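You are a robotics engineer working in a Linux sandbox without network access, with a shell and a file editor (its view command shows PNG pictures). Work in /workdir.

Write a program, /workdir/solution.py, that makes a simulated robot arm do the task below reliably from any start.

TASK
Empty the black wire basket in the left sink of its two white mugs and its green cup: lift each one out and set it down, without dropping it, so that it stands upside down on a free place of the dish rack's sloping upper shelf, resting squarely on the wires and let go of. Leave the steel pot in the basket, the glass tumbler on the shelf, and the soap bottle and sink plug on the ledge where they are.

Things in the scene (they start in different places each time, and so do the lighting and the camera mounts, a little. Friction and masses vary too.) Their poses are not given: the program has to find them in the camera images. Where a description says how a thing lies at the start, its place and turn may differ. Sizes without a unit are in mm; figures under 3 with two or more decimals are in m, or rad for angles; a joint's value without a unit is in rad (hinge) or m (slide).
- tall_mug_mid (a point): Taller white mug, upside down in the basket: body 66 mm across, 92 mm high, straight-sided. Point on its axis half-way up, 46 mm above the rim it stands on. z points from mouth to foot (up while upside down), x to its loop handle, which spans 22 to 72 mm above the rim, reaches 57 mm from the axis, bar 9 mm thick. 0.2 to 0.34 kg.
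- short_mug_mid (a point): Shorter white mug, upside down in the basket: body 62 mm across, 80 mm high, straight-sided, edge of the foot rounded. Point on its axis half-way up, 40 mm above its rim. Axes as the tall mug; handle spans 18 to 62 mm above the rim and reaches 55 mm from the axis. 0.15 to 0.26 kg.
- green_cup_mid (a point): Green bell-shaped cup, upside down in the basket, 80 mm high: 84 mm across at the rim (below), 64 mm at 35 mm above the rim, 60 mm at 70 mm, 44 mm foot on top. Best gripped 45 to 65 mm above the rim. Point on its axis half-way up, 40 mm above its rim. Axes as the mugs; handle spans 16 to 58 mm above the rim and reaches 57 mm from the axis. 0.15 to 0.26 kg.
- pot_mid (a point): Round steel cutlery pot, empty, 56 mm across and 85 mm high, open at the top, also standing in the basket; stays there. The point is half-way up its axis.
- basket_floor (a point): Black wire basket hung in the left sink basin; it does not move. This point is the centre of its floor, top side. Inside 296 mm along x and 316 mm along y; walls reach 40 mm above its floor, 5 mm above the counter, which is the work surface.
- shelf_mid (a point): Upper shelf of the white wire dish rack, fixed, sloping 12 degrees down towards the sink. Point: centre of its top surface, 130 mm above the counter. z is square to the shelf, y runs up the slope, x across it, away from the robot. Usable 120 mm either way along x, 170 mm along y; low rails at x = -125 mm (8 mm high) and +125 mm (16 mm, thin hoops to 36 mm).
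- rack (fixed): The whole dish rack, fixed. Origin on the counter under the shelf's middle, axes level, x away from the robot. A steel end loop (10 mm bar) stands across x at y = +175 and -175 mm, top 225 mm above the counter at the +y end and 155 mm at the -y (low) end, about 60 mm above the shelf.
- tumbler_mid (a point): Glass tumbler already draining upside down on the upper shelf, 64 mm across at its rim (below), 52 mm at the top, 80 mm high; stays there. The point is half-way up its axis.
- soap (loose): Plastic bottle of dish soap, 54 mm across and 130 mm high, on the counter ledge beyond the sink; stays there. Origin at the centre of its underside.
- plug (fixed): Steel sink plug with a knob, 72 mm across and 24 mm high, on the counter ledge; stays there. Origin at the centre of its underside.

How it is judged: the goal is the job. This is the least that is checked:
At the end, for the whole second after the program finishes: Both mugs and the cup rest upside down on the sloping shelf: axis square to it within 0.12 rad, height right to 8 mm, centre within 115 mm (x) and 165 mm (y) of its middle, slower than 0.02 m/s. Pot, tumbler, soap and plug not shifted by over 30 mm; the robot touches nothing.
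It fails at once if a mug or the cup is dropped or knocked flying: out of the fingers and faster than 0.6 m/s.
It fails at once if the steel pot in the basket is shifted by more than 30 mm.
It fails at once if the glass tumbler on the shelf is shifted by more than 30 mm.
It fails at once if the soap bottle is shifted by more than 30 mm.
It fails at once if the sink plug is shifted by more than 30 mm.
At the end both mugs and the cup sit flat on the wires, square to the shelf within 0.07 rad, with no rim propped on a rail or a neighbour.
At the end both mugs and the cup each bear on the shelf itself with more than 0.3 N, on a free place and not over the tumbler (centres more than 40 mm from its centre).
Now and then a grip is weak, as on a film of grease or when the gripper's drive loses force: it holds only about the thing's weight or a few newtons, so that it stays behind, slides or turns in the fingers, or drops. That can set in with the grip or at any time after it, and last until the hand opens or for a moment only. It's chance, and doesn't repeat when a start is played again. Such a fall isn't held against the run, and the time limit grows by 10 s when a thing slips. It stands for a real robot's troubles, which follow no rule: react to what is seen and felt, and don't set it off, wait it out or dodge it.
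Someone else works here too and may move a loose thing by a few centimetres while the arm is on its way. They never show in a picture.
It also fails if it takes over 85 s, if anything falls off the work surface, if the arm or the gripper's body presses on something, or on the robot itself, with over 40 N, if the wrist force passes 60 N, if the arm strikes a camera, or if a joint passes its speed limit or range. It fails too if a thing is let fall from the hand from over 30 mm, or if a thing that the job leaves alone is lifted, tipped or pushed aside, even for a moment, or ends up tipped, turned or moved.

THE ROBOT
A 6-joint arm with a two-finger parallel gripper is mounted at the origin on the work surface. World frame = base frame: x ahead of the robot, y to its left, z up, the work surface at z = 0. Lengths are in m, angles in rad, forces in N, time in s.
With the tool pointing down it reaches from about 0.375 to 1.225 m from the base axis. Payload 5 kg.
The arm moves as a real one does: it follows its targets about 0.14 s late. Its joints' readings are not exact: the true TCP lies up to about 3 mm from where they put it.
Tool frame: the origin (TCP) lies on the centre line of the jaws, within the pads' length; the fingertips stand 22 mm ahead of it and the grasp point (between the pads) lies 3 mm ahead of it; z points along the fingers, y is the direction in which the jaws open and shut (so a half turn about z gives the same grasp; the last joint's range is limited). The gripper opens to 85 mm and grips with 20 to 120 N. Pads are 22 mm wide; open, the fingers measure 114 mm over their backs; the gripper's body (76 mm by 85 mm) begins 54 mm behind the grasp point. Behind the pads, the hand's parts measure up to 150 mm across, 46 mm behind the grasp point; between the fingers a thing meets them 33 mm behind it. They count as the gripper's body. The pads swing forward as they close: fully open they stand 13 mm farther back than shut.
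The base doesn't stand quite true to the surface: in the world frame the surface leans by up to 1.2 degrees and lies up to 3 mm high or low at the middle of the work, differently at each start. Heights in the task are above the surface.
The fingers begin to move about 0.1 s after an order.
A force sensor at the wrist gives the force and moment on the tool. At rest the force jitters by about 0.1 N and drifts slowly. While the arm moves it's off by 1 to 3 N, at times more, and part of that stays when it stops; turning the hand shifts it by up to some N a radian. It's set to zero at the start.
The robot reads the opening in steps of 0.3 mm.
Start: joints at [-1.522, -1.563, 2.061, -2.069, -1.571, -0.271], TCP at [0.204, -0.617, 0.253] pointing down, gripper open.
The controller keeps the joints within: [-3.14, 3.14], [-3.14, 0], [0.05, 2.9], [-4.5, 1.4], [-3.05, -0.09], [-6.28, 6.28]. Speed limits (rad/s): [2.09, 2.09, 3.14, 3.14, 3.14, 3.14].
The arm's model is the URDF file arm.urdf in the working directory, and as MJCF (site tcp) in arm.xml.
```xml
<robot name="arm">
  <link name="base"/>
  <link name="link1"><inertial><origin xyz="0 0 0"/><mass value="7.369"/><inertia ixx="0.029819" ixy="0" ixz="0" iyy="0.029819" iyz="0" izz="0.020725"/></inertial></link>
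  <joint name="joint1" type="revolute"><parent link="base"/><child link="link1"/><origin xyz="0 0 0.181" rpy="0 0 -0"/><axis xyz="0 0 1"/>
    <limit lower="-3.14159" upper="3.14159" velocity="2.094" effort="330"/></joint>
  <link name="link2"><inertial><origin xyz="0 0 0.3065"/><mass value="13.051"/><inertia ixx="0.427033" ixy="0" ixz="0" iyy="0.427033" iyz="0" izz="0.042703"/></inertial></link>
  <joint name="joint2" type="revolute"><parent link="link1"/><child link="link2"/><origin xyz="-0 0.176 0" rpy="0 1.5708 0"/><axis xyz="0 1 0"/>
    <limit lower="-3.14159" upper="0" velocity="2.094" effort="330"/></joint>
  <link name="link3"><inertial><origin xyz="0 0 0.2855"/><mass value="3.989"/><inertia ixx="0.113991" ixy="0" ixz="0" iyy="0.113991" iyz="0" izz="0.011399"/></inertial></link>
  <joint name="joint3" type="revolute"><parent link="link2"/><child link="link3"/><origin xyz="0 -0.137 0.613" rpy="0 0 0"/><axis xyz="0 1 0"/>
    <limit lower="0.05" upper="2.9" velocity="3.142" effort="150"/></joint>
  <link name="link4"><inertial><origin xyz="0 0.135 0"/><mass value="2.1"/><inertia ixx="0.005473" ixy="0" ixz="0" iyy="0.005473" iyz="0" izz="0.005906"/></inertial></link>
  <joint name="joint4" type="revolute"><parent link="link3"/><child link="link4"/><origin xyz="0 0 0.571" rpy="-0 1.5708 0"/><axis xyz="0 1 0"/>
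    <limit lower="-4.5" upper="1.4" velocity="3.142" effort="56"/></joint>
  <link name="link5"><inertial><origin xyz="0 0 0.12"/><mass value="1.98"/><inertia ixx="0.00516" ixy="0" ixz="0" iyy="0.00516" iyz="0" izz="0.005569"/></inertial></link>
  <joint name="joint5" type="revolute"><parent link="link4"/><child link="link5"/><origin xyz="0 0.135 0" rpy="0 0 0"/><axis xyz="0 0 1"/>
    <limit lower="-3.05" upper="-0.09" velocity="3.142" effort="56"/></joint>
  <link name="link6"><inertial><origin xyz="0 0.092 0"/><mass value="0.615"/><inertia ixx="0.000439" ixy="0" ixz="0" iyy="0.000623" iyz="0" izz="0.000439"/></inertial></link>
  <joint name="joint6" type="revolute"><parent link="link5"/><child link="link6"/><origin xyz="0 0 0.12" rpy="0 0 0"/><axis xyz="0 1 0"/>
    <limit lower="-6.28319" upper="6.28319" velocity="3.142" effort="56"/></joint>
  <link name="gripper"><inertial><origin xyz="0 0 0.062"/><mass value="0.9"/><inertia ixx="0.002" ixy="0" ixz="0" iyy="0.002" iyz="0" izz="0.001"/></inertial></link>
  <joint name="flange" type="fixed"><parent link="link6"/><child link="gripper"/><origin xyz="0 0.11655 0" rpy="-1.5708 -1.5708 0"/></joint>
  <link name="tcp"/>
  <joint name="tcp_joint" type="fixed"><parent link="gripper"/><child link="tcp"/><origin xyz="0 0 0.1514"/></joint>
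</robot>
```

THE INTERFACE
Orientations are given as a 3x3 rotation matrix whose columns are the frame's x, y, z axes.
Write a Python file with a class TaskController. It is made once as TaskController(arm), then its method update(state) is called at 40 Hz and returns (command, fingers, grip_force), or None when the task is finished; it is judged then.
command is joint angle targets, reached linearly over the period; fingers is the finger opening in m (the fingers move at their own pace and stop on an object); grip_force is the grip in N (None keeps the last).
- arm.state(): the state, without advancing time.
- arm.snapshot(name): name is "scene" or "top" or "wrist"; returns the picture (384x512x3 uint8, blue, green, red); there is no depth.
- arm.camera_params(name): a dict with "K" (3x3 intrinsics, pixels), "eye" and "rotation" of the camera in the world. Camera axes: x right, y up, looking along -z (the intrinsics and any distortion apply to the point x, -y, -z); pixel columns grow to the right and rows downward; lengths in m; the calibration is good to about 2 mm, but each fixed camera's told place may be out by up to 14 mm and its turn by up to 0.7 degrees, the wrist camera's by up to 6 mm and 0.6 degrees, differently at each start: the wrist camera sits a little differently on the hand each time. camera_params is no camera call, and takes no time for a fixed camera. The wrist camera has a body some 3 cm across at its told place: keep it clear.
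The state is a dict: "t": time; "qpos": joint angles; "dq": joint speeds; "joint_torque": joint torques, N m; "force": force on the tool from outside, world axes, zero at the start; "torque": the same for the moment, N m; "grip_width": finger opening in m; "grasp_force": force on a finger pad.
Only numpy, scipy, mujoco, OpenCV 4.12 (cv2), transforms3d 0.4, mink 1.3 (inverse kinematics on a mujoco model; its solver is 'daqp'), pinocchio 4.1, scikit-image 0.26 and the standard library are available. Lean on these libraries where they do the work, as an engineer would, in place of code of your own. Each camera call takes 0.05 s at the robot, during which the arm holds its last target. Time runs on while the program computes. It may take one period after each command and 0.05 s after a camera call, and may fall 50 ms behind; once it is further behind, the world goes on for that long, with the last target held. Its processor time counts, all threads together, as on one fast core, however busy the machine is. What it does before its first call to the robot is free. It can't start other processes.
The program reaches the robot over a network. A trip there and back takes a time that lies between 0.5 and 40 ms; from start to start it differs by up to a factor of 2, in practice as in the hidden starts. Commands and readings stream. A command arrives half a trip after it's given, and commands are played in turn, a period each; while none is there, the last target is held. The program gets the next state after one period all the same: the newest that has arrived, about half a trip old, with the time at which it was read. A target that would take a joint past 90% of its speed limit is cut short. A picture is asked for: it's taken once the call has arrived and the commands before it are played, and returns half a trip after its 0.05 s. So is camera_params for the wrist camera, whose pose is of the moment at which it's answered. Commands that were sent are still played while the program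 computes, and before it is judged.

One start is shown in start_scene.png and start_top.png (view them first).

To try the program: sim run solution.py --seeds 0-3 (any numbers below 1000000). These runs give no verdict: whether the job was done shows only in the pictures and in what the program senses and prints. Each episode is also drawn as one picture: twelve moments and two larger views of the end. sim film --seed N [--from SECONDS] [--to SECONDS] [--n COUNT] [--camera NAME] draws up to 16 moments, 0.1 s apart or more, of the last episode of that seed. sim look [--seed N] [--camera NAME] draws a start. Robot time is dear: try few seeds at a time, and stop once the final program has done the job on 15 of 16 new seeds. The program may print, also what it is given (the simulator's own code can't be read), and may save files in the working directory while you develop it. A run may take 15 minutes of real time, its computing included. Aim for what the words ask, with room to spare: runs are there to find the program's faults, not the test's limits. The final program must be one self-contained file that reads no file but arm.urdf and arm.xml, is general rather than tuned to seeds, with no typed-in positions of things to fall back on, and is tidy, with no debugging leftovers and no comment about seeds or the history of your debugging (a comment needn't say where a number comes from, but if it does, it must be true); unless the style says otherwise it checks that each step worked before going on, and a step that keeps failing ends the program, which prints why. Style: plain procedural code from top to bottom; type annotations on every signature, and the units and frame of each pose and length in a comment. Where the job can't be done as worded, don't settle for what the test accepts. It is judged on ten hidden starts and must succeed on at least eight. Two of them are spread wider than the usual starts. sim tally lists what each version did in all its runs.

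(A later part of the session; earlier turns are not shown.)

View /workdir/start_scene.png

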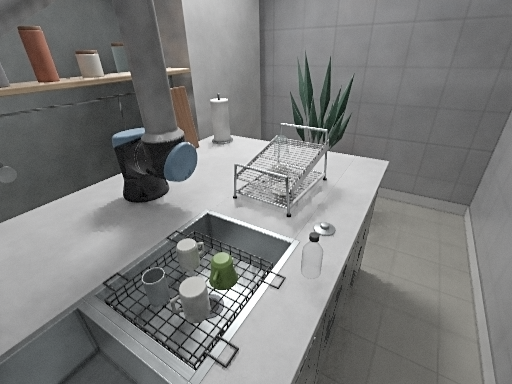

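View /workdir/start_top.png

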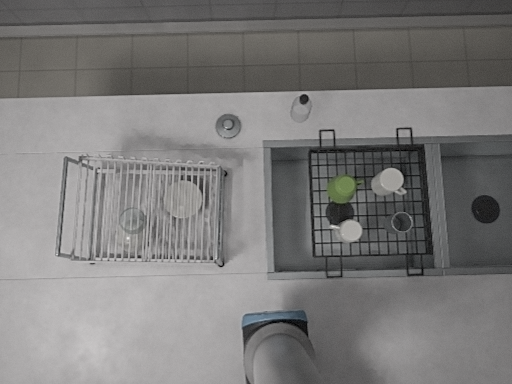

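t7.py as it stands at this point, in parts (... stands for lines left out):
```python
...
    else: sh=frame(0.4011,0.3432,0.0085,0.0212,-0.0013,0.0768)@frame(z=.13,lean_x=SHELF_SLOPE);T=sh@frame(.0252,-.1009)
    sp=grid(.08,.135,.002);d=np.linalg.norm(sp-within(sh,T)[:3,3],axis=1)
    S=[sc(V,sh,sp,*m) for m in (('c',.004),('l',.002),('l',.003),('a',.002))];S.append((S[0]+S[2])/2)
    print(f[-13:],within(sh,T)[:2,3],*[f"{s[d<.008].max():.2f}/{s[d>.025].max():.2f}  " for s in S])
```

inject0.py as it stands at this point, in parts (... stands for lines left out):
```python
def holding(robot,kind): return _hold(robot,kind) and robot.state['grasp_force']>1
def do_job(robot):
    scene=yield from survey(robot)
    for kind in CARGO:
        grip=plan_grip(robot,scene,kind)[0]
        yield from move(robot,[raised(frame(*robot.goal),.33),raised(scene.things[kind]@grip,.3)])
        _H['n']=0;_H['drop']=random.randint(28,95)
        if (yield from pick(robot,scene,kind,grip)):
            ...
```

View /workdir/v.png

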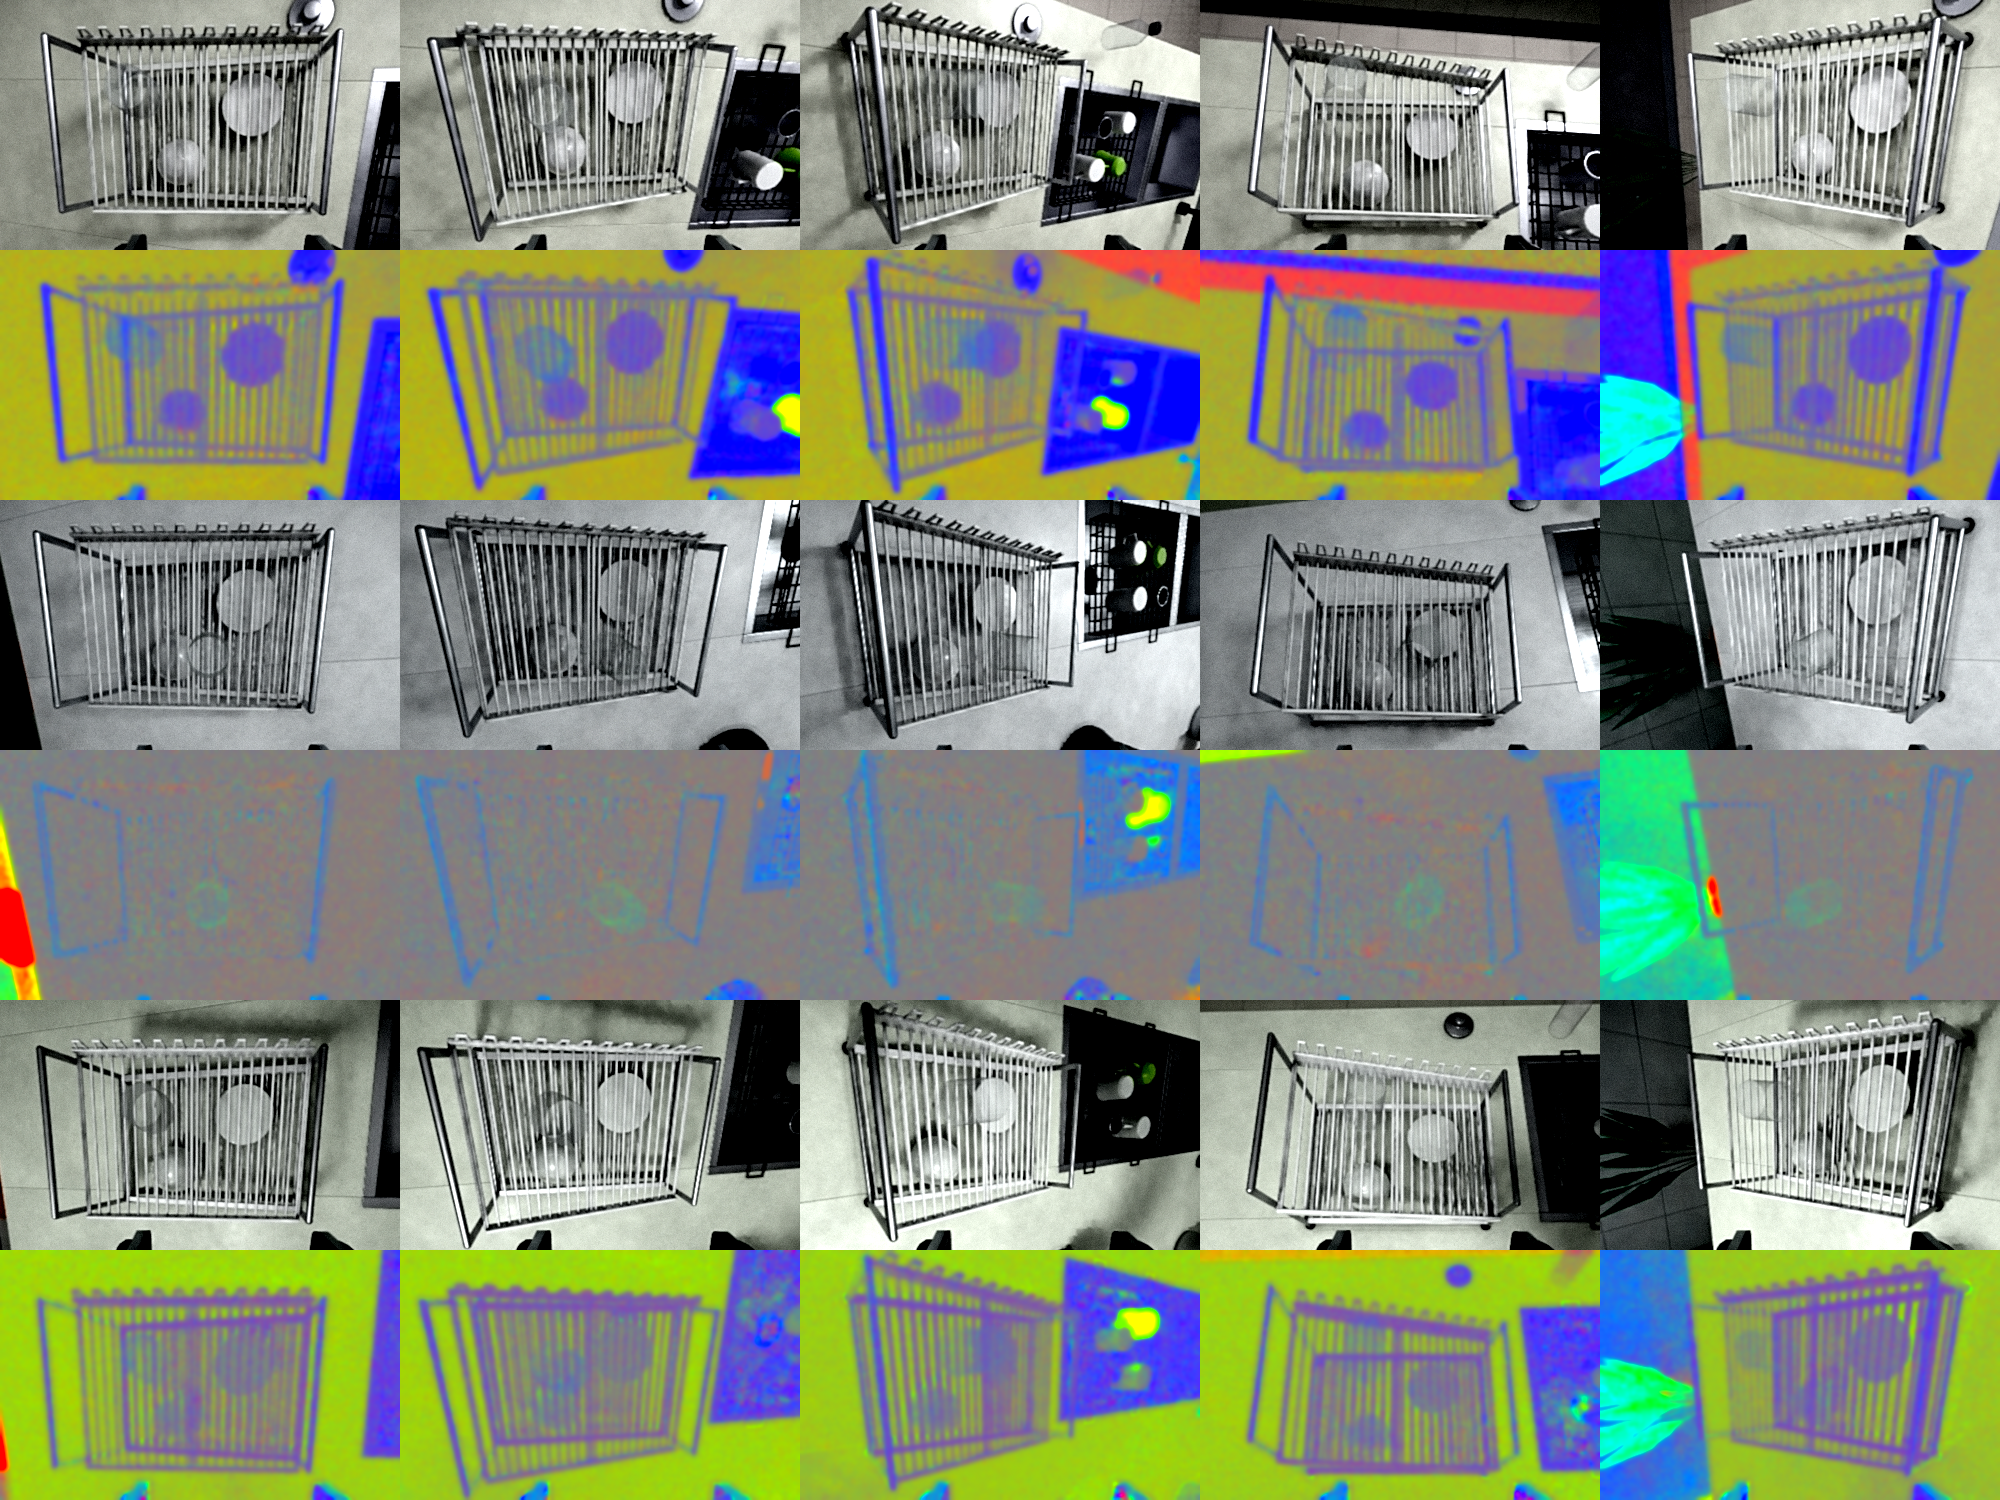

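```bash
cd /workdir; cat > t9.py <<'E'
import pickle,sys,glob
from solution import *
np.set_printoptions(suppress=True,precision=3,linewidth=190)
def pts(v,sh,sp):
    eye=within(sh,v.camera)[:3,3];o=spokes(32)
    e=outline(TUMBLER,sp,eye,o);o=np.broadcast_to(o,e.shape)
    d=(sp-eye)*[1,1,0];d/=np.linalg.norm(d,axis=1,keepdims=True)+1e-9;n=np.cross([0,0,1.],d)
    h=np.linspace(.005,.075,8);r=.032-.006*h/.08
    N=np.concatenate([np.repeat(s*n[:,None],8,1) for s in (-1,1)],1)
    E=sp[:,None]+N*np.r_[r,r][:,None]+np.r_[h,h][:,None]*[0,0,1]
    return np.concatenate([e,E],1),np.concatenate([o,N],1)
def sc(V,sh,sp):
    C=[];Lm=[];La=[]
    for v in V:
        e,o=pts(v,sh,sp)
        im=shade(v,'glass')
        g=project(v,apply(sh,grid(.1,.15,.004)))[None];X=sample(im-cv2.GaussianBlur(im,(0,0),8),g)[0]
        S=np.cov(X.T);w=np.linalg.solve(S,[1,.85]);w/=np.sqrt(w@S@w);t=(im@w).astype(np.float32)
        d=sample(t,project(v,apply(sh,e-.004*o)))-sample(t,project(v,apply(sh,e+.004*o)))
        C.append(np.tanh(d/2).mean(1))
        s=np.sign(o[...,:1])*[1,0,0];w=np.abs(o[...,0])**2;g=grey(v)
        d=sample(g,project(v,apply(sh,e+.002*s)))-sample(g,project(v,apply(sh,e-.002*s)))
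        m=np.tanh(d/.03)*w
        Lm.append(m.sum(1)/w.sum(1))
    return np.mean(C,0),np.mean(Lm,0)
for f in sorted(glob.glob('d/r_*')):
    L=pickle.load(open(f,'rb'))
    if 'scene' in L: sh=L['scene'][2];T=L['scene'][3]['tumbler']
    else: sh=frame(0.4011,0.3432,0.0085,0.0212,-0.0013,0.0768)@frame(z=.13,lean_x=SHELF_SLOPE);T=sh@frame(.0252,-.1009)
    for idx in ([(4,5),(4,5,6,8),(4,6,8),(4,5,6,7,8)] if f>'d/r_2154' else [(4,5)]):
        V=[make_view(*L['views'][i][:4]) for i in idx]
        sp=grid(.09,.135,.003);d=np.linalg.norm(sp-within(sh,T)[:3,3],axis=1)
        S=list(sc(V,sh,sp));S.append(.6*S[0]+.4*S[1])
        print(f[-13:],within(sh,T)[:2,3],*[f"{s[d<.008].max():.2f}/{s[d>.025].max():.2f}  " for s in S],sp[S[2].argmax()],idx)
E
python t9.py
```

```text
214681948.pkl [ 0.024 -0.026] 0.97/0.28   0.43/0.42   0.74/0.23   [ 0.024 -0.024  0.   ] (4, 5)
214689018.pkl [ 0.002 -0.081] 0.93/0.28   0.49/0.43   0.76/0.31   [ 0.003 -0.081  0.   ] (4, 5)
214825853.pkl [ 0.025 -0.101] 0.92/0.31   0.56/0.40   0.77/0.29   [ 0.024 -0.102  0.   ] (4, 5)
214898173.pkl [-0.035  0.074] 0.98/0.26   0.70/0.38   0.87/0.21   [-0.036  0.075  0.   ] (4, 5)
214901443.pkl [-0.013 -0.087] 0.99/0.39   0.42/0.45   0.76/0.22   [-0.015 -0.087  0.   ] (4, 5)
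214905903.pkl [0.003 0.026] 1.00/0.34   0.20/0.34   0.66/0.32   [0.    0.021 0.   ] (4, 5)
214971595.pkl [ 0.009 -0.041] 0.96/0.34   0.45/0.41   0.74/0.29   [ 0.009 -0.042  0.   ] (4, 5)
214992361.pkl [-0.    -0.055] 0.98/0.35   0.52/0.48   0.78/0.28   [ 0.    -0.054  0.   ] (4, 5)
215148199.pkl [-0.02   0.004] 0.90/0.31   0.39/0.46   0.67/0.25   [-0.021  0.003  0.   ] (4, 5)
215153286.pkl [-0.041 -0.052] 0.96/0.46   0.52/0.38   0.78/0.41   [-0.042 -0.054  0.   ] (4, 5)
215158326.pkl [-0.015  0.018] 0.93/0.32   0.41/0.47   0.70/0.22   [-0.018  0.015  0.   ] (4, 5)
215159677.pkl [-0.003 -0.049] 0.97/0.31   0.42/0.43   0.75/0.31   [-0.003 -0.048  0.   ] (4, 5)
215450639.pkl [0.048 0.088] 0.81/0.34   0.38/0.46   0.62/0.26   [0.048 0.09  0.   ] (4, 5)
215450639.pkl [0.048 0.088] 0.80/0.26   0.31/0.34   0.59/0.22   [0.048 0.087 0.   ] (4, 5, 6, 8)
215450639.pkl [0.048 0.088] 0.79/0.29   0.32/0.31   0.59/0.22   [0.048 0.087 0.   ] (4, 6, 8)
215450639.pkl [0.048 0.088] 0.79/0.23   0.34/0.23   0.60/0.20   [0.048 0.09  0.   ] (4, 5, 6, 7, 8)
215450720.pkl [-0.006 -0.035] 0.74/0.36   0.26/0.41   0.53/0.23   [-0.006 -0.033  0.   ] (4, 5)
215450720.pkl [-0.006 -0.035] 0.62/0.19   0.35/0.32   0.51/0.16   [-0.006 -0.033  0.   ] (4, 5, 6, 8)
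215450720.pkl [-0.006 -0.035] 0.60/0.25   0.41/0.40   0.50/0.21   [-0.006 -0.033  0.   ] (4, 6, 8)
215450720.pkl [-0.006 -0.035] 0.63/0.20   0.34/0.25   0.51/0.14   [-0.006 -0.033  0.   ] (4, 5, 6, 7, 8)
215479283.pkl [-0.037 -0.025] 0.77/0.25   0.66/0.40   0.71/0.27   [-0.036 -0.027  0.   ] (4, 5)
215479283.pkl [-0.037 -0.025] 0.74/0.19   0.58/0.27   0.68/0.16   [-0.036 -0.024  0.   ] (4, 5, 6, 8)
215479283.pkl [-0.037 -0.025] 0.73/0.25   0.56/0.29   0.66/0.21   [-0.036 -0.024  0.   ] (4, 6, 8)
215479283.pkl [-0.037 -0.025] 0.72/0.19   0.55/0.24   0.65/0.15   [-0.036 -0.027  0.   ] (4, 5, 6, 7, 8)
215508653.pkl [0.039 0.058] 0.68/0.28   0.55/0.42   0.61/0.24   [0.039 0.057 0.   ] (4, 5)
215508653.pkl [0.039 0.058] 0.66/0.24   0.43/0.29   0.57/0.17   [0.039 0.057 0.   ] (4, 5, 6, 8)
215508653.pkl [0.039 0.058] 0.66/0.26   0.40/0.31   0.55/0.21   [0.039 0.057 0.   ] (4, 6, 8)
215508653.pkl [0.039 0.058] 0.67/0.20   0.47/0.23   0.59/0.14   [0.039 0.057 0.   ] (4, 5, 6, 7, 8)
```

```bash
cd /workdir; cp solution.py old1.py; python - <<'E'
s=open('solution.py').read()
def rep(a,b):
    global s
    assert s.count(a)==1,a
    s=s.replace(a,b)
def between(a,b,new):
    global s
    i=s.index(a);j=s.index(b,i) if b else len(s)
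    s=s[:i]+new+s[j:]
rep('''    K: Array = field(default_factory''','''    grip: float  # last commanded grip, N
    K: Array = field(default_factory''')
rep('''    things: dict  # Kind -> vessel frame''','''    things: dict[Kind, Array]  # frame of each vessel whose place is known''')
rep('''GRIP_FORCE = 50.0  # N
''','''CLOSING_FORCE = 20.0  # N, low because the closing pads press the vessel down
CARRYING_FORCE = 45.0  # N
WEAK_FORCE = 10.0  # N on a pad, below which the grip is failing
SLIDE = 0.040  # m, about as far as a vessel can slide in the fingers before it falls
JOINT_SPEEDS = np.array([2.09, 2.09, 3.14, 3.14, 3.14, 3.14])  # rad/s, limits
MIN_REACH = 0.36  # m, from the base axis: the wrist is kept outside this where it can be
MATCH = 0.35  # least score at which a vessel counts as seen
MAX_FAILURES = 6
''')
rep('''    blue, green, red = cv2.split(view.log)
    if colour == "green":
        return 1.5 * (green - blue) + 0.5 * (green - red)
    if colour == "glass":  # the glass tints what is behind it cyan
        return cv2.GaussianBlur(cv2.merge([blue - red, green - red]), (0, 0), 1.5)
    return blue
''','''    blue, green, red = cv2.split(view.log)
    return 1.5 * (green - blue) + 0.5 * (green - red) if colour == "green" else blue


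def glass_tint(view: View, shelf: Array) -> Array:
    """Image of the glass's faint cyan tint, in units of the colour's scatter over the shelf frame."""
    blue, green, red = cv2.split(view.log)
    colour = cv2.GaussianBlur(cv2.merge([blue - red, green - red]), (0, 0), 1.5)
    detail = colour - cv2.GaussianBlur(colour, (0, 0), 8)
    detail = sample(detail, project(view, apply(shelf, grid(0.1, 0.15, 0.004)))[None])[0]
    size = np.linalg.norm(detail, axis=1)
    scatter = np.cov(detail[size <= 4 * np.median(size)].T) + 1e-8 * np.eye(2)  # without the green cup
    weights = np.linalg.solve(scatter, [1.0, 0.85])
    return (colour @ weights / np.sqrt(weights @ scatter @ weights)).astype(np.float32)
''')
rep('''    wires = basket_wires()
    return search_lines([top], [dark_lines(top)], wire_response''','''    wires, image = basket_wires(), cv2.GaussianBlur(dark_lines(top), (0, 0), 0.7)
    return search_lines([top], [image], wire_response''')
rep('''wire_response, wires, guess,
                            grid(0.045, 0.045, 0.003), np.array([-0.015, 0.0, 0.015]))''','''wire_response, wires, guess,
                            grid(0.063, 0.063, 0.003), np.arange(-0.03, 0.031, 0.015))''')
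rep('''    print("basket", pose_of(basket).round(4), pose_of(correction).round(4), share)
''','')
rep('''    print("rack", pose_of(rack).round(4), pose_of(within(guess, rack)).round(4), share)
''','')
rep("grid(0.03, 0.03, 0.003), np.arange(-0.045, 0.046, 0.015))","grid(0.054, 0.054, 0.003), np.arange(-0.06, 0.061, 0.02))")
between('def vessel_scores','# ---------------------------------------------------------------- moving the arm','''def white_match(view: View, inner: Array, outer: Array, foot: Array, blur: float) -> Array:
    """Likeness, up to 1, to the edge of a white foot, which may be faint and of either sign.

    inner and outer are pixels on either side of the edge; foot holds pixels that should be plain.
    """
    image = grey(view)
    slope = cv2.merge([cv2.Sobel(image, cv2.CV_32F, *order) / 8 for order in ((1, 0), (0, 1))])
    slope = sample(cv2.GaussianBlur(slope, (0, 0), blur), (inner + outer) / 2)
    across = (outer - inner) / (np.linalg.norm(outer - inner, axis=-1, keepdims=True) + 1e-9)
    square, whole = (slope * across).sum(axis=-1) ** 2, (slope ** 2).sum(axis=-1)
    texture = sample(np.abs(image - cv2.GaussianBlur(image, (0, 0), 2.0)), foot)
    return (0.7 * (2 * square - whole) / (whole + 0.005 ** 2)
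            + 0.3 * np.tanh((sample(image, inner) - sample(image, outer)) / 0.25)
            - 0.6 * np.tanh((texture - 0.006).clip(0) / 0.012).mean(axis=1, keepdims=True))


def vessel_scores(kind: Kind, views: list[View], support: Array, spots: Array, band: float) -> Array:
    """How well the vessel's outline matches, up to 1, at each spot (m, support frame).

    The pictures are compared a band (m) inside and outside the outline.
    """
    outwards = spokes(32)
    total, weight = np.zeros(len(spots)), np.zeros(len(spots))
    for view in views:
        edge = outline(kind, spots, within(support, view.camera)[:3, 3], outwards)
        inner, outer = (project(view, apply(support, edge + side * band * outwards)) for side in (-1, 1))
        image = glass_tint(view, support) if kind.colour == "glass" else shade(view, kind.colour)
        if kind.colour == "white":
            foot = spots[:, None] + np.vstack([0.021 * spokes(13), 0.011 * spokes(7)]) + (0, 0, kind.height)
            match = white_match(view, inner, outer, project(view, apply(support, foot)), 250 * band)
        elif kind.colour == "steel":  # the rim is a thin bright ring
            beside = np.maximum(sample(image, inner), sample(image, outer))
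            match = np.tanh((sample(image, (inner + outer) / 2) - beside) / 0.2)
        else:
            contrast = 2.0 if kind.colour == "glass" else 0.25
            match = np.tanh((sample(image, inner) - sample(image, outer)) / contrast)
        seen = sample(view.seen, outer)
        total += (match * seen).sum(axis=1)
        weight += seen.sum(axis=1)
    return total / np.maximum(weight, 0.7 * len(outwards) * len(views))


def handle_turn(kind: Kind, views: list[View], vessel: Array, span: float) -> float:
    """Direction (rad) of the handle, sought within a span (rad) of the vessel frame's x."""
    _, top, reach = kind.handle
    outwards = spokes(120)
    angles = np.arctan2(outwards[:, 1], outwards[:, 0])
    sideways = np.cross([0.0, 0.0, 1.0], outwards)[:, None]
    bend = ((0.017, 0.003), (0.014, 0.003), (0.011, 0.004), (0.008, 0.006), (0.005, 0.010))  # m in, down
    points = np.stack([(reach - back) * outwards + (0, 0, top - down) for back, down in bend], axis=1)
    scores = np.zeros(len(outwards))
    for view in views:
        image = shade(view, kind.colour)
        pixels = [project(view, apply(vessel, points + side * sideways))
                  for side in (-0.008, -0.002, 0.002, 0.008)]
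        left, inner_left, inner_right, right = (sample(image, p) for p in pixels)
        foot = sample(image, project(view, apply(vessel, np.array([[[0.0, 0.0, kind.height]]]))))
        bar = np.minimum(inner_left, inner_right)
        match = np.tanh((bar - left) / 0.3) + np.tanh((bar - right) / 0.3) - np.abs(bar - foot).clip(0, 1)
        seen = sample(view.seen, pixels[1])
        scores += (match * seen - 0.5 * (1 - seen)).mean(axis=1)
    scores += 0.5 * (np.roll(scores, 1) + np.roll(scores, -1))
    return angles[np.where(np.abs(angles) <= span, scores, -np.inf).argmax()]


def find_vessel(kind: Kind, views: list[View], support: Array, spots: Array) -> tuple[Array, float]:
    """Place (m, support frame) near the best of the spots, and the score of the match there."""
    coarse, fine = (0.004, 0.004) if kind in (POT, TUMBLER) else (0.0035, 0.002)  # m
    spots = spots[vessel_scores(kind, views, support, spots, coarse).argmax()] + grid(0.004, 0.004, 0.0005)
    scores = vessel_scores(kind, views, support, spots, fine)
    return spots[scores > scores.max() - 0.02].mean(axis=0), scores.max()


def find_in_basket(kinds: list[Kind], views: list[View], basket: Array) -> dict[Kind, Array]:
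    """Vessel frames of those of the kinds that stand in the basket, the surest match taken first."""
    spots, found = grid(0.124, 0.132, 0.004), {}
    matches = {kind: find_vessel(kind, views, basket, spots) for kind in kinds}
    while matches:
        kind = max(matches, key=lambda k: matches[k][1])
        spot, score = matches.pop(kind)
        if score < MATCH:
            break
        turn = handle_turn(kind, views, basket @ frame(*spot), np.pi) if kind.handle else 0.0
        found[kind] = basket @ frame(*spot, yaw=turn)
        spots = spots[np.linalg.norm(spots - spot, axis=1) > 0.055]
        for other in matches:
            if np.linalg.norm(matches[other][0] - spot) < 0.055:
                matches[other] = find_vessel(other, views, basket, spots)
    return found


''')
rep("robot.opening, GRIP_FORCE","robot.opening, robot.grip")
between('def move(','def snapshot','''def move(robot: Robot, hands: list[Array], laden: bool = False,
         stop: Optional[Callable[[], bool]] = None) -> Steps:
    """Pass smoothly through the hand frames. Returns False if stop() cut the move short."""
    speed, acceleration = (0.5, 1.2) if laden else (0.7, 2.2)  # m/s, m/s^2
    origin = previous = robot.goal
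    legs, end, last = [], 0.0, 0.0
    for hand in hands:
        pose = next_pose(previous, hand)
        change = pose - previous
        if np.abs(change).max() < 1e-6:
            continue
        distance = np.linalg.norm(change[:3])
        swing = np.arctan2(pose[1], pose[0]) - np.arctan2(previous[1], previous[0])
        turn = max(abs(change[5] - swing), 1.6 * abs(swing), 2 * np.linalg.norm(change[3:5]))
        duration = max(0.25, 1.9 * distance / speed, np.sqrt(5.8 * distance / acceleration),
                       1.9 * turn / 2.4, np.sqrt(5.8 * turn / 8.0))
        start = end - 0.4 * min(last, duration)  # the legs overlap, which rounds the corners
        legs.append((start, duration, change))
        previous, end, last = pose, start + duration, duration
    t, advance = 0.0, PERIOD
    while t < end:
        t += advance
        pose, before = origin.copy(), robot.joints
        for start, duration, change in legs:
            s = np.clip((t - start) / duration, 0, 1)
            pose += change * s ** 3 * (10 - 15 * s + 6 * s * s)
        yield from step(robot, pose)
        if stop and stop():
            yield from settle(robot)
            return False
        haste = np.max(np.abs(robot.joints - before) / (0.78 * JOINT_SPEEDS * PERIOD))
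        advance = np.clip(advance / max(haste, 0.8), 0.2 * PERIOD, PERIOD)
    yield from settle(robot)
    return True


def feel_down(robot: Robot, travel: float, speed: float, limit: float,
              stop: Optional[Callable[[], bool]] = None) -> Steps:
    """Advance along the fingers by travel (m) at speed (m/s). True if the limit (N) stopped it."""
    origin, up = robot.goal, frame(*robot.goal)[:3, 2]
    back, rest = np.r_[up, 0, 0, 0], robot.state["force"] @ up
    for t in np.arange(PERIOD, travel / speed + 0.25, PERIOD):
        yield from step(robot, origin - back * min(speed * t, travel))
        if robot.state["force"] @ up - rest > limit:
            touch = robot.goal + back * ((hand_frame(robot)[:3, 3] - robot.goal[:3]) @ up)
            for brake in (0.1, 0.05, 0.0):  # s of travel: a brief pull back stops the lagging arm sooner
                yield from step(robot, touch + back * speed * brake)
            yield from wait(robot, 0.15)
            return True
        if stop and stop():
            break
    return False


def set_fingers(robot: Robot, opening: float) -> Steps:
    """Order the finger opening (m) and wait until the fingers stand still."""
    robot.opening, robot.grip = opening, CLOSING_FORCE
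    yield from wait(robot, 0.2)
    widths = []
    while len(widths) < 5 or (np.ptp(widths[-5:]) > 0.0005 and len(widths) < 60):
        yield from step(robot)
        widths.append(robot.state["grip_width"])


''')
between('def viewpoint','# ---------------------------------------------------------------- finding room','''def wrist_reach(hand: Array) -> float:
    """Distance (m) of the wrist from the base axis when the hand is at the frame."""
    return np.linalg.norm(apply(hand, np.array([0.0, 0.0, 0.27]))[:2])


def viewpoint(robot: Robot, target: Array, distance: float, yaw: float,
              lean_x: float = 0.0, lean_y: float = 0.0) -> Array:
    """Hand frame that puts a world point (m) amid the wrist picture's free part, a distance (m) off.

    The hand is turned by yaw and leant as in frame() (rad), and further if that clears the base.
    """
    sight = np.array([-0.05, 0.0, -1.0])  # hand frame
    for extra in np.arange(0.0, 0.45, 0.04):
        hand = frame(*target, lean_x, lean_y + extra, yaw) @ frame(*(-robot.mount[:3, 3] - distance * sight))
        if wrist_reach(hand) > MIN_REACH:
            break
    return hand


def raised(hand: Array, height: float) -> Array:
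    """The hand frame moved straight up, if need be, to a world height (m)."""
    return frame(z=max(0.0, height - hand[2, 3])) @ hand


''')
between('def stands_on','def obstacles','''def stands_on(support: Array, vessel: Array) -> bool:
    """Whether the vessel frame lies on the basket floor or shelf that has the support frame."""
    return bool(np.all(np.abs(within(support, vessel)[:3, 3]) < (0.14, 0.17, 0.01)))


def well_placed(scene: Scene, kind: Kind) -> bool:
    """Whether the vessel stands on the shelf, clear of its rails, its loops and its neighbours."""
    vessel = scene.things[kind]
    x, y, _ = within(scene.shelf, vessel)[:3, 3]
    return (stands_on(scene.shelf, vessel) and abs(x) < 0.073 and -0.11 < y < 0.13
            and all(np.linalg.norm(vessel[:3, 3] - place[:3, 3]) > kind.radius + other.radius + 0.003
                    for other, place in scene.things.items() if other != kind))


''')
rep("def obstacles(scene: Scene, skip: Kind)","def obstacles(scene: Scene, skip: Optional[Kind])")
between('def hand_points','def clearance','''def hand_points() -> Array:
    """Points (m, hand frame) round the underside of the open hand and of its camera."""
    levels = ((0.012, 0.043, -0.017), (0.012, 0.057, -0.012), (0.019, 0.064, 0.018),
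              (0.019, 0.075, 0.038), (0.038, 0.043, 0.030))
    return np.array([(sx * x, sy * y, z) for x, y, z in levels for sx in (-1, 0, 1) for sy in (-1, 1)]
                    + [(x, y, 0.095) for x in (0.05, 0.095) for y in (-0.007, 0.016, 0.039)])


''')
between('def plan_place','',"""def plan_place(robot: Robot, scene: Scene, kind: Kind, grip: Array) -> Array:
    \"\"\"Vessel frame on the shelf that leaves most room, also for the vessels still to come.

    grip is the hand frame in the vessel frame.
    \"\"\"
    standing = [k for k, vessel in scene.things.items() if k != kind and stands_on(scene.shelf, vessel)]
    taken = np.array([within(scene.shelf, scene.things[k])[:3, 3] for k in standing])
    spots = grid(0.06, 0.1, 0.02) * (1, 1.05, 1) + (0, 0.01, 0)  # m, shelf frame
    room = (np.linalg.norm(spots[:, None] - taken, axis=2)
            - [0.01 if k == TUMBLER else 0.0 for k in standing]).min(axis=1)
    reach = np.array([wrist_reach(scene.shelf @ frame(*spot) @ grip) for spot in spots])
    room = np.minimum(room, 0.14 + 0.6 * (reach - MIN_REACH))
    apart = np.linalg.norm(spots[:, None] - spots, axis=2)
    layouts = np.array(list(combinations(range(len(spots)), sum(k not in standing for k in CARGO))))
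    gaps = np.column_stack([room[layouts]] + [apart[a, b] for a, b in combinations(layouts.T, 2)])
    layout = spots[layouts[np.exp(-gaps / 0.01).sum(axis=1).argmin()]]
    spot, *later = layout[np.argsort(-layout[:, 1])]  # the top of the slope first, to be out of the way

    bottom, _, handle_reach = kind.handle
    body = np.vstack([kind.radius * spokes(16), [(handle_reach, y, bottom) for y in (-0.005, 0.005)]])
    points = np.vstack([hand_points(), apply(np.linalg.inv(grip), body)])
    others = obstacles(scene, kind)
    options = []
    for outwards in spokes(36):
        vessel = scene.shelf @ frame(*spot, yaw=np.arctan2(outwards[1], outwards[0]))
        gap = clearance(points, vessel @ grip, others)
        spare = min([0.085] + [np.linalg.norm(spot + handle_reach * outwards - s) for s in later])
        turn = abs(next_pose(robot.goal, vessel @ grip)[5] - robot.goal[5])
        options.append((min(gap, 0.018) + 0.25 * spare - 0.001 * turn, vessel, gap))
    _, vessel, gap = max(options, key=lambda option: option[0])
    if gap < 0.0:
        raise JobFailed(f"there is no free place on the shelf for the {kind.name}")
    return vessel


def passing_height(scene: Scene, skip: Optional[Kind], start: Array, end: Array) -> float:
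    \"\"\"World height (m) of the tallest obstacle, but for one vessel, near the way between two frames.\"\"\"
    others = obstacles(scene, skip)
    way = np.linspace(start[:2, 3], end[:2, 3], 30)
    near = np.linalg.norm(others[:, None, :2] - way, axis=2).min(axis=1) - others[:, 3] < 0.08
    return others[near, 2].max(initial=scene.basket[2, 3] + BASKET_DEPTH + TALL.height)


def route(robot: Robot, scene: Scene, hand: Array) -> list[Array]:
    \"\"\"Hand frames that take the empty hand to the given one above all that is in the way.\"\"\"
    here = frame(*robot.goal)
    height = passing_height(scene, None, here, hand) + 0.06  # m
    return [raised(here, height), raised(hand, height), hand]


# ---------------------------------------------------------------- looking round

def look(robot: Robot, hands: list[Array]) -> Steps:
    \"\"\"Move through the hand frames and return the wrist view from the last.\"\"\"
    yield from move(robot, hands)
    return snapshot(robot)


def look_at(robot: Robot, scene: Scene, target: Array, distance: float, lean_x: float) -> Steps:
    \"\"\"Return a wrist view of a world point (m) from a distance (m), the hand leant about x (rad).\"\"\"
    return (yield from look(robot, route(robot, scene, viewpoint(robot, target, distance, 0.0, lean_x))))


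def survey(robot: Robot) -> Steps:
    \"\"\"Find everything, and calibrate the wrist camera on the basket's wires. Returns the scene.\"\"\"
    params = robot.arm.camera_params("wrist")
    robot.K, robot.mount = params["K"], within(hand_frame(robot), camera_frame(params))
    params = robot.arm.camera_params("top")
    top = make_view(robot.arm.snapshot("top"), params["K"], camera_frame(params), False)
    basket_guess, rack_guess = rough_basket(top), rough_rack(top)

    views = []
    for distance, *angles in ((0.43, -1.57, 0.25, 0.0), (0.38, -0.7, 0.0, 0.15), (0.43, 0.2, -0.2, 0.0)):
        views.append((yield from look(robot, [viewpoint(robot, basket_guess[:3, 3], distance, *angles)])))
    basket, correction = measure_basket(views, basket_guess)
    robot.mount = robot.mount @ correction
    views = [view._replace(camera=view.camera @ correction) for view in views]
    things = find_in_basket([*CARGO, POT], views, basket)
    for kind in CARGO:
        if kind not in things:
            raise JobFailed(f"the {kind.name} cannot be seen in the basket")

    rack_guess = basket @ within(basket_guess, rack_guess)  # cancels most of the top camera's error
    middle, yaw = apply(rack_guess, np.array([0.0, 0.0, SHELF_HEIGHT])), pose_of(rack_guess)[5]
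    views = []
    for lean_x, lean_y in ((0.25, -0.1), (-0.15, 0.15)):
        hand = viewpoint(robot, middle, 0.42, yaw, lean_x, lean_y)
        views.append((yield from look(robot, [raised(frame(*robot.goal), middle[2] + 0.2), hand])))
    rack = measure_rack(views, rack_guess)
    scene = Scene(basket, rack, rack @ frame(z=SHELF_HEIGHT, lean_x=SHELF_SLOPE), things)

    spots = grid(0.092, 0.14, 0.003)
    spot, score = find_vessel(TUMBLER, views, scene.shelf, spots)
    if score < 0.6:  # slanting views tell a faint glass from the dishes under it
        for lean_x in (-0.5, 0.65):
            views.append((yield from look_at(robot, scene, middle, 0.45, lean_x)))
        spot, score = find_vessel(TUMBLER, views, scene.shelf, spots)
    if score < MATCH:
        raise JobFailed("the tumbler cannot be seen on the shelf")
    things[TUMBLER] = scene.shelf @ frame(*spot)
    return scene


def inspect_basket(robot: Robot, scene: Scene) -> Steps:
    \"\"\"Look where things now stand in the basket; a vessel that is gone leaves the scene.\"\"\"
    kinds = [k for k in (*CARGO, POT) if k not in scene.things or stands_on(scene.basket, scene.things[k])]
    views = [(yield from look_at(robot, scene, scene.basket[:3, 3], 0.40, 0.0))]
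    found = find_in_basket(kinds, views, scene.basket)
    changed = [k for k in kinds if k not in found or k not in scene.things
               or np.linalg.norm(found[k][:3, 3] - scene.things[k][:3, 3]) > 0.004]
    if changed:
        for lean_x in (-0.25, 0.25):
            views.append((yield from look_at(robot, scene, scene.basket[:3, 3], 0.40, lean_x)))
        found = find_in_basket(kinds, views, scene.basket)
    for kind in changed:
        if kind in found:
            scene.things[kind] = found[kind]
        elif kind != POT:
            scene.things.pop(kind, None)


def locate(scene: Scene, kind: Kind, views: list[View], support: Array, spots: Array,
           expected: Array, least: float) -> bool:
    \"\"\"Enter the vessel in the scene if it scores at least so much at a free spot (m, support frame).

    Its handle is sought near where the expected vessel frame has it.
    \"\"\"
    for other, place in scene.things.items():
        if other != kind:
            spots = spots[np.linalg.norm(apply(support, spots) - place[:3, 3], axis=1) > 0.05]
    if len(spots) == 0:
        return False
    spot, score = find_vessel(kind, views, support, spots)
    if score < least:
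        return False
    vessel = support @ frame(*spot, yaw=pose_of(within(support, expected))[5])
    if kind.handle and np.linalg.norm(vessel[:3, 3] - expected[:3, 3]) > 0.008:
        vessel = vessel @ frame(yaw=handle_turn(kind, views, vessel, 0.7))
    scene.things[kind] = vessel
    return True


def inspect_shelf(robot: Robot, scene: Scene) -> Steps:
    \"\"\"Look where things now stand on the shelf; a vessel that is not upside down there ends the job.\"\"\"
    view = yield from look_at(robot, scene, scene.shelf[:3, 3], 0.42, 0.1)
    for kind, vessel in list(scene.things.items()):
        if not stands_on(scene.shelf, vessel):
            continue
        spots = within(scene.shelf, vessel)[:3, 3] + grid(0.06, 0.06, 0.003)
        if kind == TUMBLER:  # a vessel may hide it; then it stays where it was last seen
            locate(scene, kind, [view], scene.shelf, spots, vessel, 0.65)
        elif not locate(scene, kind, [view], scene.shelf, spots, vessel, MATCH):
            closer = yield from look_at(robot, scene, vessel[:3, 3], 0.34, SHELF_SLOPE)
            if not locate(scene, kind, [closer], scene.shelf, spots, vessel, 0.25):
                raise JobFailed(f"the {kind.name} is not standing where it was set down")


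def search_fallen(robot: Robot, scene: Scene, kind: Kind, last: Array) -> Steps:
    \"\"\"Find a vessel that slipped, in the basket, on the shelf or on the counter; last is its last frame.\"\"\"
    scene.things.pop(kind, None)
    counter = scene.basket @ frame(z=BASKET_DEPTH)
    spots = grid(0.16, 0.2, 0.004) + within(counter, last)[:3, 3] * (1, 1, 0)
    under_rack = np.all(np.abs(apply(within(scene.rack, counter), spots)[:, :2]) < (0.15, 0.2), axis=1)
    over_basket = np.all(np.abs(spots[:, :2]) < (0.2, 0.19), axis=1)
    spots = spots[~under_rack & ~over_basket & (spots[:, 0] < 0.14)]  # not the ledge with the soap
    places = [(scene.basket, None), (scene.shelf, grid(0.096, 0.14, 0.003)), (counter, spots)]
    if np.linalg.norm(last[:2, 3] - scene.shelf[:2, 3]) < np.linalg.norm(last[:2, 3] - scene.basket[:2, 3]):
        places = places[1:] + places[:1]
    for support, spots in places:
        if spots is None:
            yield from inspect_basket(robot, scene)
        elif len(spots):
            views = []
            for lean_x in (-0.1, 0.2):
                views.append((yield from look_at(robot, scene, apply(support, spots.mean(axis=0)), 0.45, lean_x)))
            locate(scene, kind, views, support, spots, last, 0.45)
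        if kind in scene.things:
            return
    raise JobFailed(f"the {kind.name} fell and is not standing upside down anywhere within reach")


# ---------------------------------------------------------------- the job

def holding(robot: Robot, kind: Kind) -> bool:
    \"\"\"Whether the fingers stand about as far apart as the vessel is wide.\"\"\"
    return abs(robot.state["grip_width"] - kind.width) < 0.008


def let_go(robot: Robot) -> Steps:
    \"\"\"Open the hand and draw it back along the fingers.\"\"\"
    yield from set_fingers(robot, OPEN)
    if robot.state["grip_width"] < OPEN - 0.005:
        yield from set_fingers(robot, OPEN)
    yield from move(robot, [frame(*robot.goal) @ frame(z=0.07)])


def pick(robot: Robot, scene: Scene, kind: Kind, grip: Array) -> Steps:
    \"\"\"Close the hand on the vessel; grip is the hand frame in the vessel frame. True if it holds.\"\"\"
    vessel, approach = scene.things[kind], GRIP_DEPTH + 0.026  # m
    hover = vessel @ grip @ frame(z=approach)
    view = yield from look(robot, route(robot, scene, hover @ frame(z=0.05)) + [hover])
    shift, score = find_vessel(kind, [view], vessel, grid(0.05, 0.05, 0.002))
    if score < 0.2 or np.linalg.norm(shift) > 0.005:
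        print(f"the {kind.name} is no longer where it was seen")
        if score > MATCH:
            scene.things[kind] = vessel @ frame(*shift) if np.linalg.norm(shift) < 0.008 else vessel
        return False
    if not (yield from feel_down(robot, approach, 0.03, 8.0)):
        yield from set_fingers(robot, 0.0)
        if holding(robot, kind):
            robot.grip = CARRYING_FORCE
            return True
    print(f"the fingers did not close on the {kind.name}")
    yield from let_go(robot)
    return False


def set_down(robot: Robot, kind: Kind, hand: Array) -> Steps:
    \"\"\"Lower the held vessel, which should land at the hand frame, until it rests. False if it fell.\"\"\"
    previous = np.inf
    for _ in range(5):
        height = within(hand, frame(*robot.goal))[2, 3]  # m
        touched = yield from feel_down(robot, height + 0.02, 0.016, 5.0, lambda: not holding(robot, kind))
        if not holding(robot, kind):
            return False
        if not touched:
            break
        height = within(hand, frame(*robot.goal))[2, 3]
        if height < 0.006 or abs(height - previous) < 0.0015:
            return True
        previous = height  # early: it has slid in the fingers if a second touch comes at the same height
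        yield from move(robot, [frame(*robot.goal) @ frame(z=0.003)], laden=True)
    raise JobFailed(f"no firm support can be felt under the {kind.name}")


def carry(robot: Robot, scene: Scene, kind: Kind, grip: Array) -> Steps:
    \"\"\"Take the held vessel to the shelf, or put it back if the grip weakens during the lift.

    grip is the hand frame in the vessel frame. Returns False if the vessel left the fingers.
    \"\"\"
    origin, place = frame(*robot.goal), plan_place(robot, scene, kind, grip)
    above = place @ grip @ frame(z=SLIDE)
    height = passing_height(scene, kind, origin, above) + SLIDE + grip[2, 3]  # m
    lifted, over = (hand @ frame(z=max(0.02, height - hand[2, 3])) for hand in (origin, above))

    def failing() -> bool:
        lifting = np.linalg.norm(within(origin, frame(*robot.goal))[:2, 3]) < 0.001
        return not holding(robot, kind) or (lifting and robot.state["grasp_force"] < WEAK_FORCE)

    if not (yield from move(robot, [lifted, over, above], True, failing)):
        if not holding(robot, kind):
            return False
        print(f"the grip on the {kind.name} is weak: putting it back")
        place, height = scene.things[kind], within(origin, frame(*robot.goal))[2, 3]
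        if not (yield from move(robot, [origin @ frame(z=min(height, SLIDE))], True,
                                lambda: not holding(robot, kind))):
            return False
    if not (yield from set_down(robot, kind, place @ grip)):
        return False
    scene.things[kind] = place
    return True


def move_one(robot: Robot, scene: Scene, waiting: list[Kind]) -> Steps:
    \"\"\"Try to shelve whichever of the waiting vessels is easiest to grip.\"\"\"
    grips = {kind: plan_grip(robot, scene, kind) for kind in waiting}
    kind = max(waiting, key=lambda k: (not stands_on(scene.basket, scene.things[k]), grips[k][1]))
    grip, gap = grips[kind]
    if gap < -0.003 or wrist_reach(scene.things[kind] @ grip) < MIN_REACH - 0.1:
        raise JobFailed(f"there is no room to grip the {kind.name}")
    if (yield from pick(robot, scene, kind, grip)):
        kept = yield from carry(robot, scene, kind, grip)
        last = hand_frame(robot) @ np.linalg.inv(grip)
        yield from let_go(robot)
        if not kept:
            print(f"the {kind.name} slipped from the fingers")
            yield from search_fallen(robot, scene, kind, last)
            if stands_on(scene.basket, scene.things[kind]):
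                return True
    if stands_on(scene.shelf, scene.things[kind]):
        yield from inspect_shelf(robot, scene)
    elif not stands_on(scene.basket, scene.things[kind]):
        return True
    return False


def do_job(robot: Robot) -> Steps:
    \"\"\"Survey the scene, then move the vessels one by one until all are seen standing on the shelf.\"\"\"
    scene = yield from survey(robot)
    fresh = False
    for _ in range(len(CARGO) + MAX_FAILURES):
        before = dict(scene.things)
        if not fresh and any(stands_on(scene.basket, before[kind]) for kind in CARGO):
            yield from inspect_basket(robot, scene)
        for kind in CARGO:
            if kind not in scene.things:
                yield from search_fallen(robot, scene, kind, before[kind])
        fresh = yield from move_one(robot, scene, [kind for kind in CARGO if not well_placed(scene, kind)])
        if all(well_placed(scene, kind) for kind in CARGO):
            print("both mugs and the cup stand on the shelf")
            return
    raise JobFailed("gripping or placing keeps failing")


class TaskController:
    \"\"\"Runs the job one command at a time.\"\"\"

    def __init__(self, arm: Any) -> None:
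        self.arm = arm
        self.kinematics = mink.Configuration(mujoco.MjModel.from_xml_path("arm.xml"))
        self.job: Optional[Steps] = None

    def update(self, state: dict) -> Optional[Command]:
        try:
            if self.job is None:
                robot = Robot(self.arm, state, self.kinematics, np.zeros(6), np.array(state["qpos"]),
                              OPEN, CLOSING_FORCE)
                robot.goal = pose_of(hand_frame(robot))
                self.job = do_job(robot)
                return next(self.job)
            return self.job.send(state)
        except StopIteration:
            return None
        except JobFailed as reason:
            print(f"giving up: {reason}")
            return None
""")
# simpler job loop
between('def move_one','class TaskController','''def move_one(robot: Robot, scene: Scene) -> Steps:
    """Try to shelve the vessel that is easiest to grip, a stray one first; then look at the result."""
    grips = {kind: plan_grip(robot, scene, kind) for kind in CARGO if not well_placed(scene, kind)}
    kind = max(grips, key=lambda k: (not stands_on(scene.basket, scene.things[k]), grips[k][1]))
    grip, gap = grips[kind]
    if gap < -0.003 or wrist_reach(scene.things[kind] @ grip) < MIN_REACH - 0.1:
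        raise JobFailed(f"there is no room to grip the {kind.name}")
    last, kept = scene.things[kind], False
    if (yield from pick(robot, scene, kind, grip)):
        kept = yield from carry(robot, scene, kind, grip)
        last = hand_frame(robot) @ np.linalg.inv(grip)
        yield from let_go(robot)
        if not kept:
            print(f"the {kind.name} slipped from the fingers")
    if kept and stands_on(scene.shelf, scene.things[kind]):
        yield from inspect_shelf(robot, scene)
    else:
        yield from search_for(robot, scene, kind, last)
        if not well_placed(scene, kind):
            return
    yield from check_basket(robot, scene)


def do_job(robot: Robot) -> Steps:
    """Survey the scene, then move the vessels one by one until all are seen standing on the shelf."""
    scene = yield from survey(robot)
    yield from check_basket(robot, scene)
    for _ in range(len(CARGO) + MAX_FAILURES):
        yield from move_one(robot, scene)
        if all(well_placed(scene, kind) for kind in CARGO):
            print("both mugs and the cup stand on the shelf")
            return
    raise JobFailed("gripping or placing keeps failing")


''')
rep('''        if score > MATCH:
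            scene.things[kind] = vessel @ frame(*shift) if np.linalg.norm(shift) < 0.008 else vessel
''','')
rep('''def search_fallen(robot: Robot, scene: Scene, kind: Kind, last: Array) -> Steps:
    """Find a vessel that slipped, in the basket, on the shelf or on the counter; last is its last frame."""''','''def search_for(robot: Robot, scene: Scene, kind: Kind, last: Array) -> Steps:
    """Find a vessel anew, in the basket, on the shelf or on the counter; last is its last known frame."""''')
rep('fell and is not standing','is not standing')
rep('''def inspect_basket(robot: Robot, scene: Scene) -> Steps:
    """Look where things now stand in the basket; a vessel that is gone leaves the scene."""
''','''def inspect_basket(robot: Robot, scene: Scene) -> Steps:
    """Look where things now stand in the basket, if any that is to be moved may be there."""
''')
rep('''    views = [(yield from look_at(robot, scene, scene.basket[:3, 3], 0.40, 0.0))]
''','''    if kinds == [POT]:
        return
    views = [(yield from look_at(robot, scene, scene.basket[:3, 3], 0.40, 0.0))]
''')
rep('''        elif kind != POT:
            scene.things.pop(kind, None)
''','''        elif kind != POT and kind in scene.things:
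            raise JobFailed(f"the {kind.name} is no longer standing in the basket")
''')
s=s.replace('check_basket','inspect_basket')
rep('''    for kind in CARGO:
        if kind not in things:
            raise JobFailed(f"the {kind.name} cannot be seen in the basket")''','''    for kind in (*CARGO, POT):
        if kind not in things:
            raise JobFailed(f"the {kind.name} cannot be seen in the basket")''')
open('solution.py','w').write(s)
E
cat > t10.py <<'E'
import pickle,sys,glob,time
from solution import *
np.set_printoptions(suppress=True,precision=3,linewidth=190)
names={k.name:k for k in (*CARGO,POT,TUMBLER)}
for f in sys.argv[1:]:
    L=pickle.load(open(f,'rb'))
    if 'scene' not in L: continue
    b,r,sh,th,m=L['scene'];V=[make_view(*v[:4]) for v in L['views']]
    t=time.process_time();b0=rough_basket(V[0]);r0=rough_rack(V[0]);b1,c=measure_basket(V[1:4],b0);W=[v._replace(camera=v.camera@c) for v in V[1:4]]
    r1=measure_rack(V[4:6],b1@within(b0,r0))
    out=[f[-13:-4],f"{np.abs(b1-b).max():.4f} {np.abs(r1-r).max():.4f} {time.process_time()-t:.1f}s"]
    for k in (*CARGO,POT):
        sp=grid(.124,.132,.004);p,s=find_vessel(k,W,b,sp);e=np.linalg.norm(apply(b,p)-th[k.name][:3,3])
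        sp=sp[np.linalg.norm(sp-p,axis=1)>.04];out.append(f"{k.name[0]} {s:.2f}/{find_vessel(k,W,b,sp)[1]:.2f}"+(' BAD'*(e>.003)))
    sp=grid(.092,.14,.003);p,s=find_vessel(TUMBLER,V[4:6],sh,sp);out.append(f"T {s:.2f}/{find_vessel(TUMBLER,V[4:6],sh,sp[np.linalg.norm(sp-p,axis=1)>.03])[1]:.2f}")
    out.append('empty %.2f'%max(find_vessel(k,V[4:6],sh,sp)[1] for k in CARGO))
    out.append('hover')
    for v in V[6:]:
        if v.camera[2,3]<.25:
            hand=v.camera@np.linalg.inv(m);k=min(CARGO,key=lambda k:np.linalg.norm(th[k.name][:2,3]-hand[:2,3]))
            p,s=find_vessel(k,[v],th[k.name],grid(.05,.05,.002));out.append(f"{k.name[0]}{s:.2f}@{np.linalg.norm(p)*1000:.1f}")
    if len(V)>16:
        out.append('end');out+=['%.2f'%find_vessel(k,V[-1:],sh,sp)[1] for k in (*CARGO,TUMBLER)]
    print(*out)
E
OMP_NUM_THREADS=1 python t10.py d/r_*
```

```text
Traceback (most recent call last):
  File "/workdir/t10.py", line 14, in <module>
    sp=sp[np.linalg.norm(sp-p,axis=1)>.04];out.append(f"{k.name[0]} {s:.2f}/{find_vessel(k,W,b,sp)[1]:.2f}"+(' BAD'*(e>.003)))
                                                                                                             ~~~~~~^^~~~~~~~
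TypeError: can't multiply sequence by non-int of type 'numpy.bool'
```

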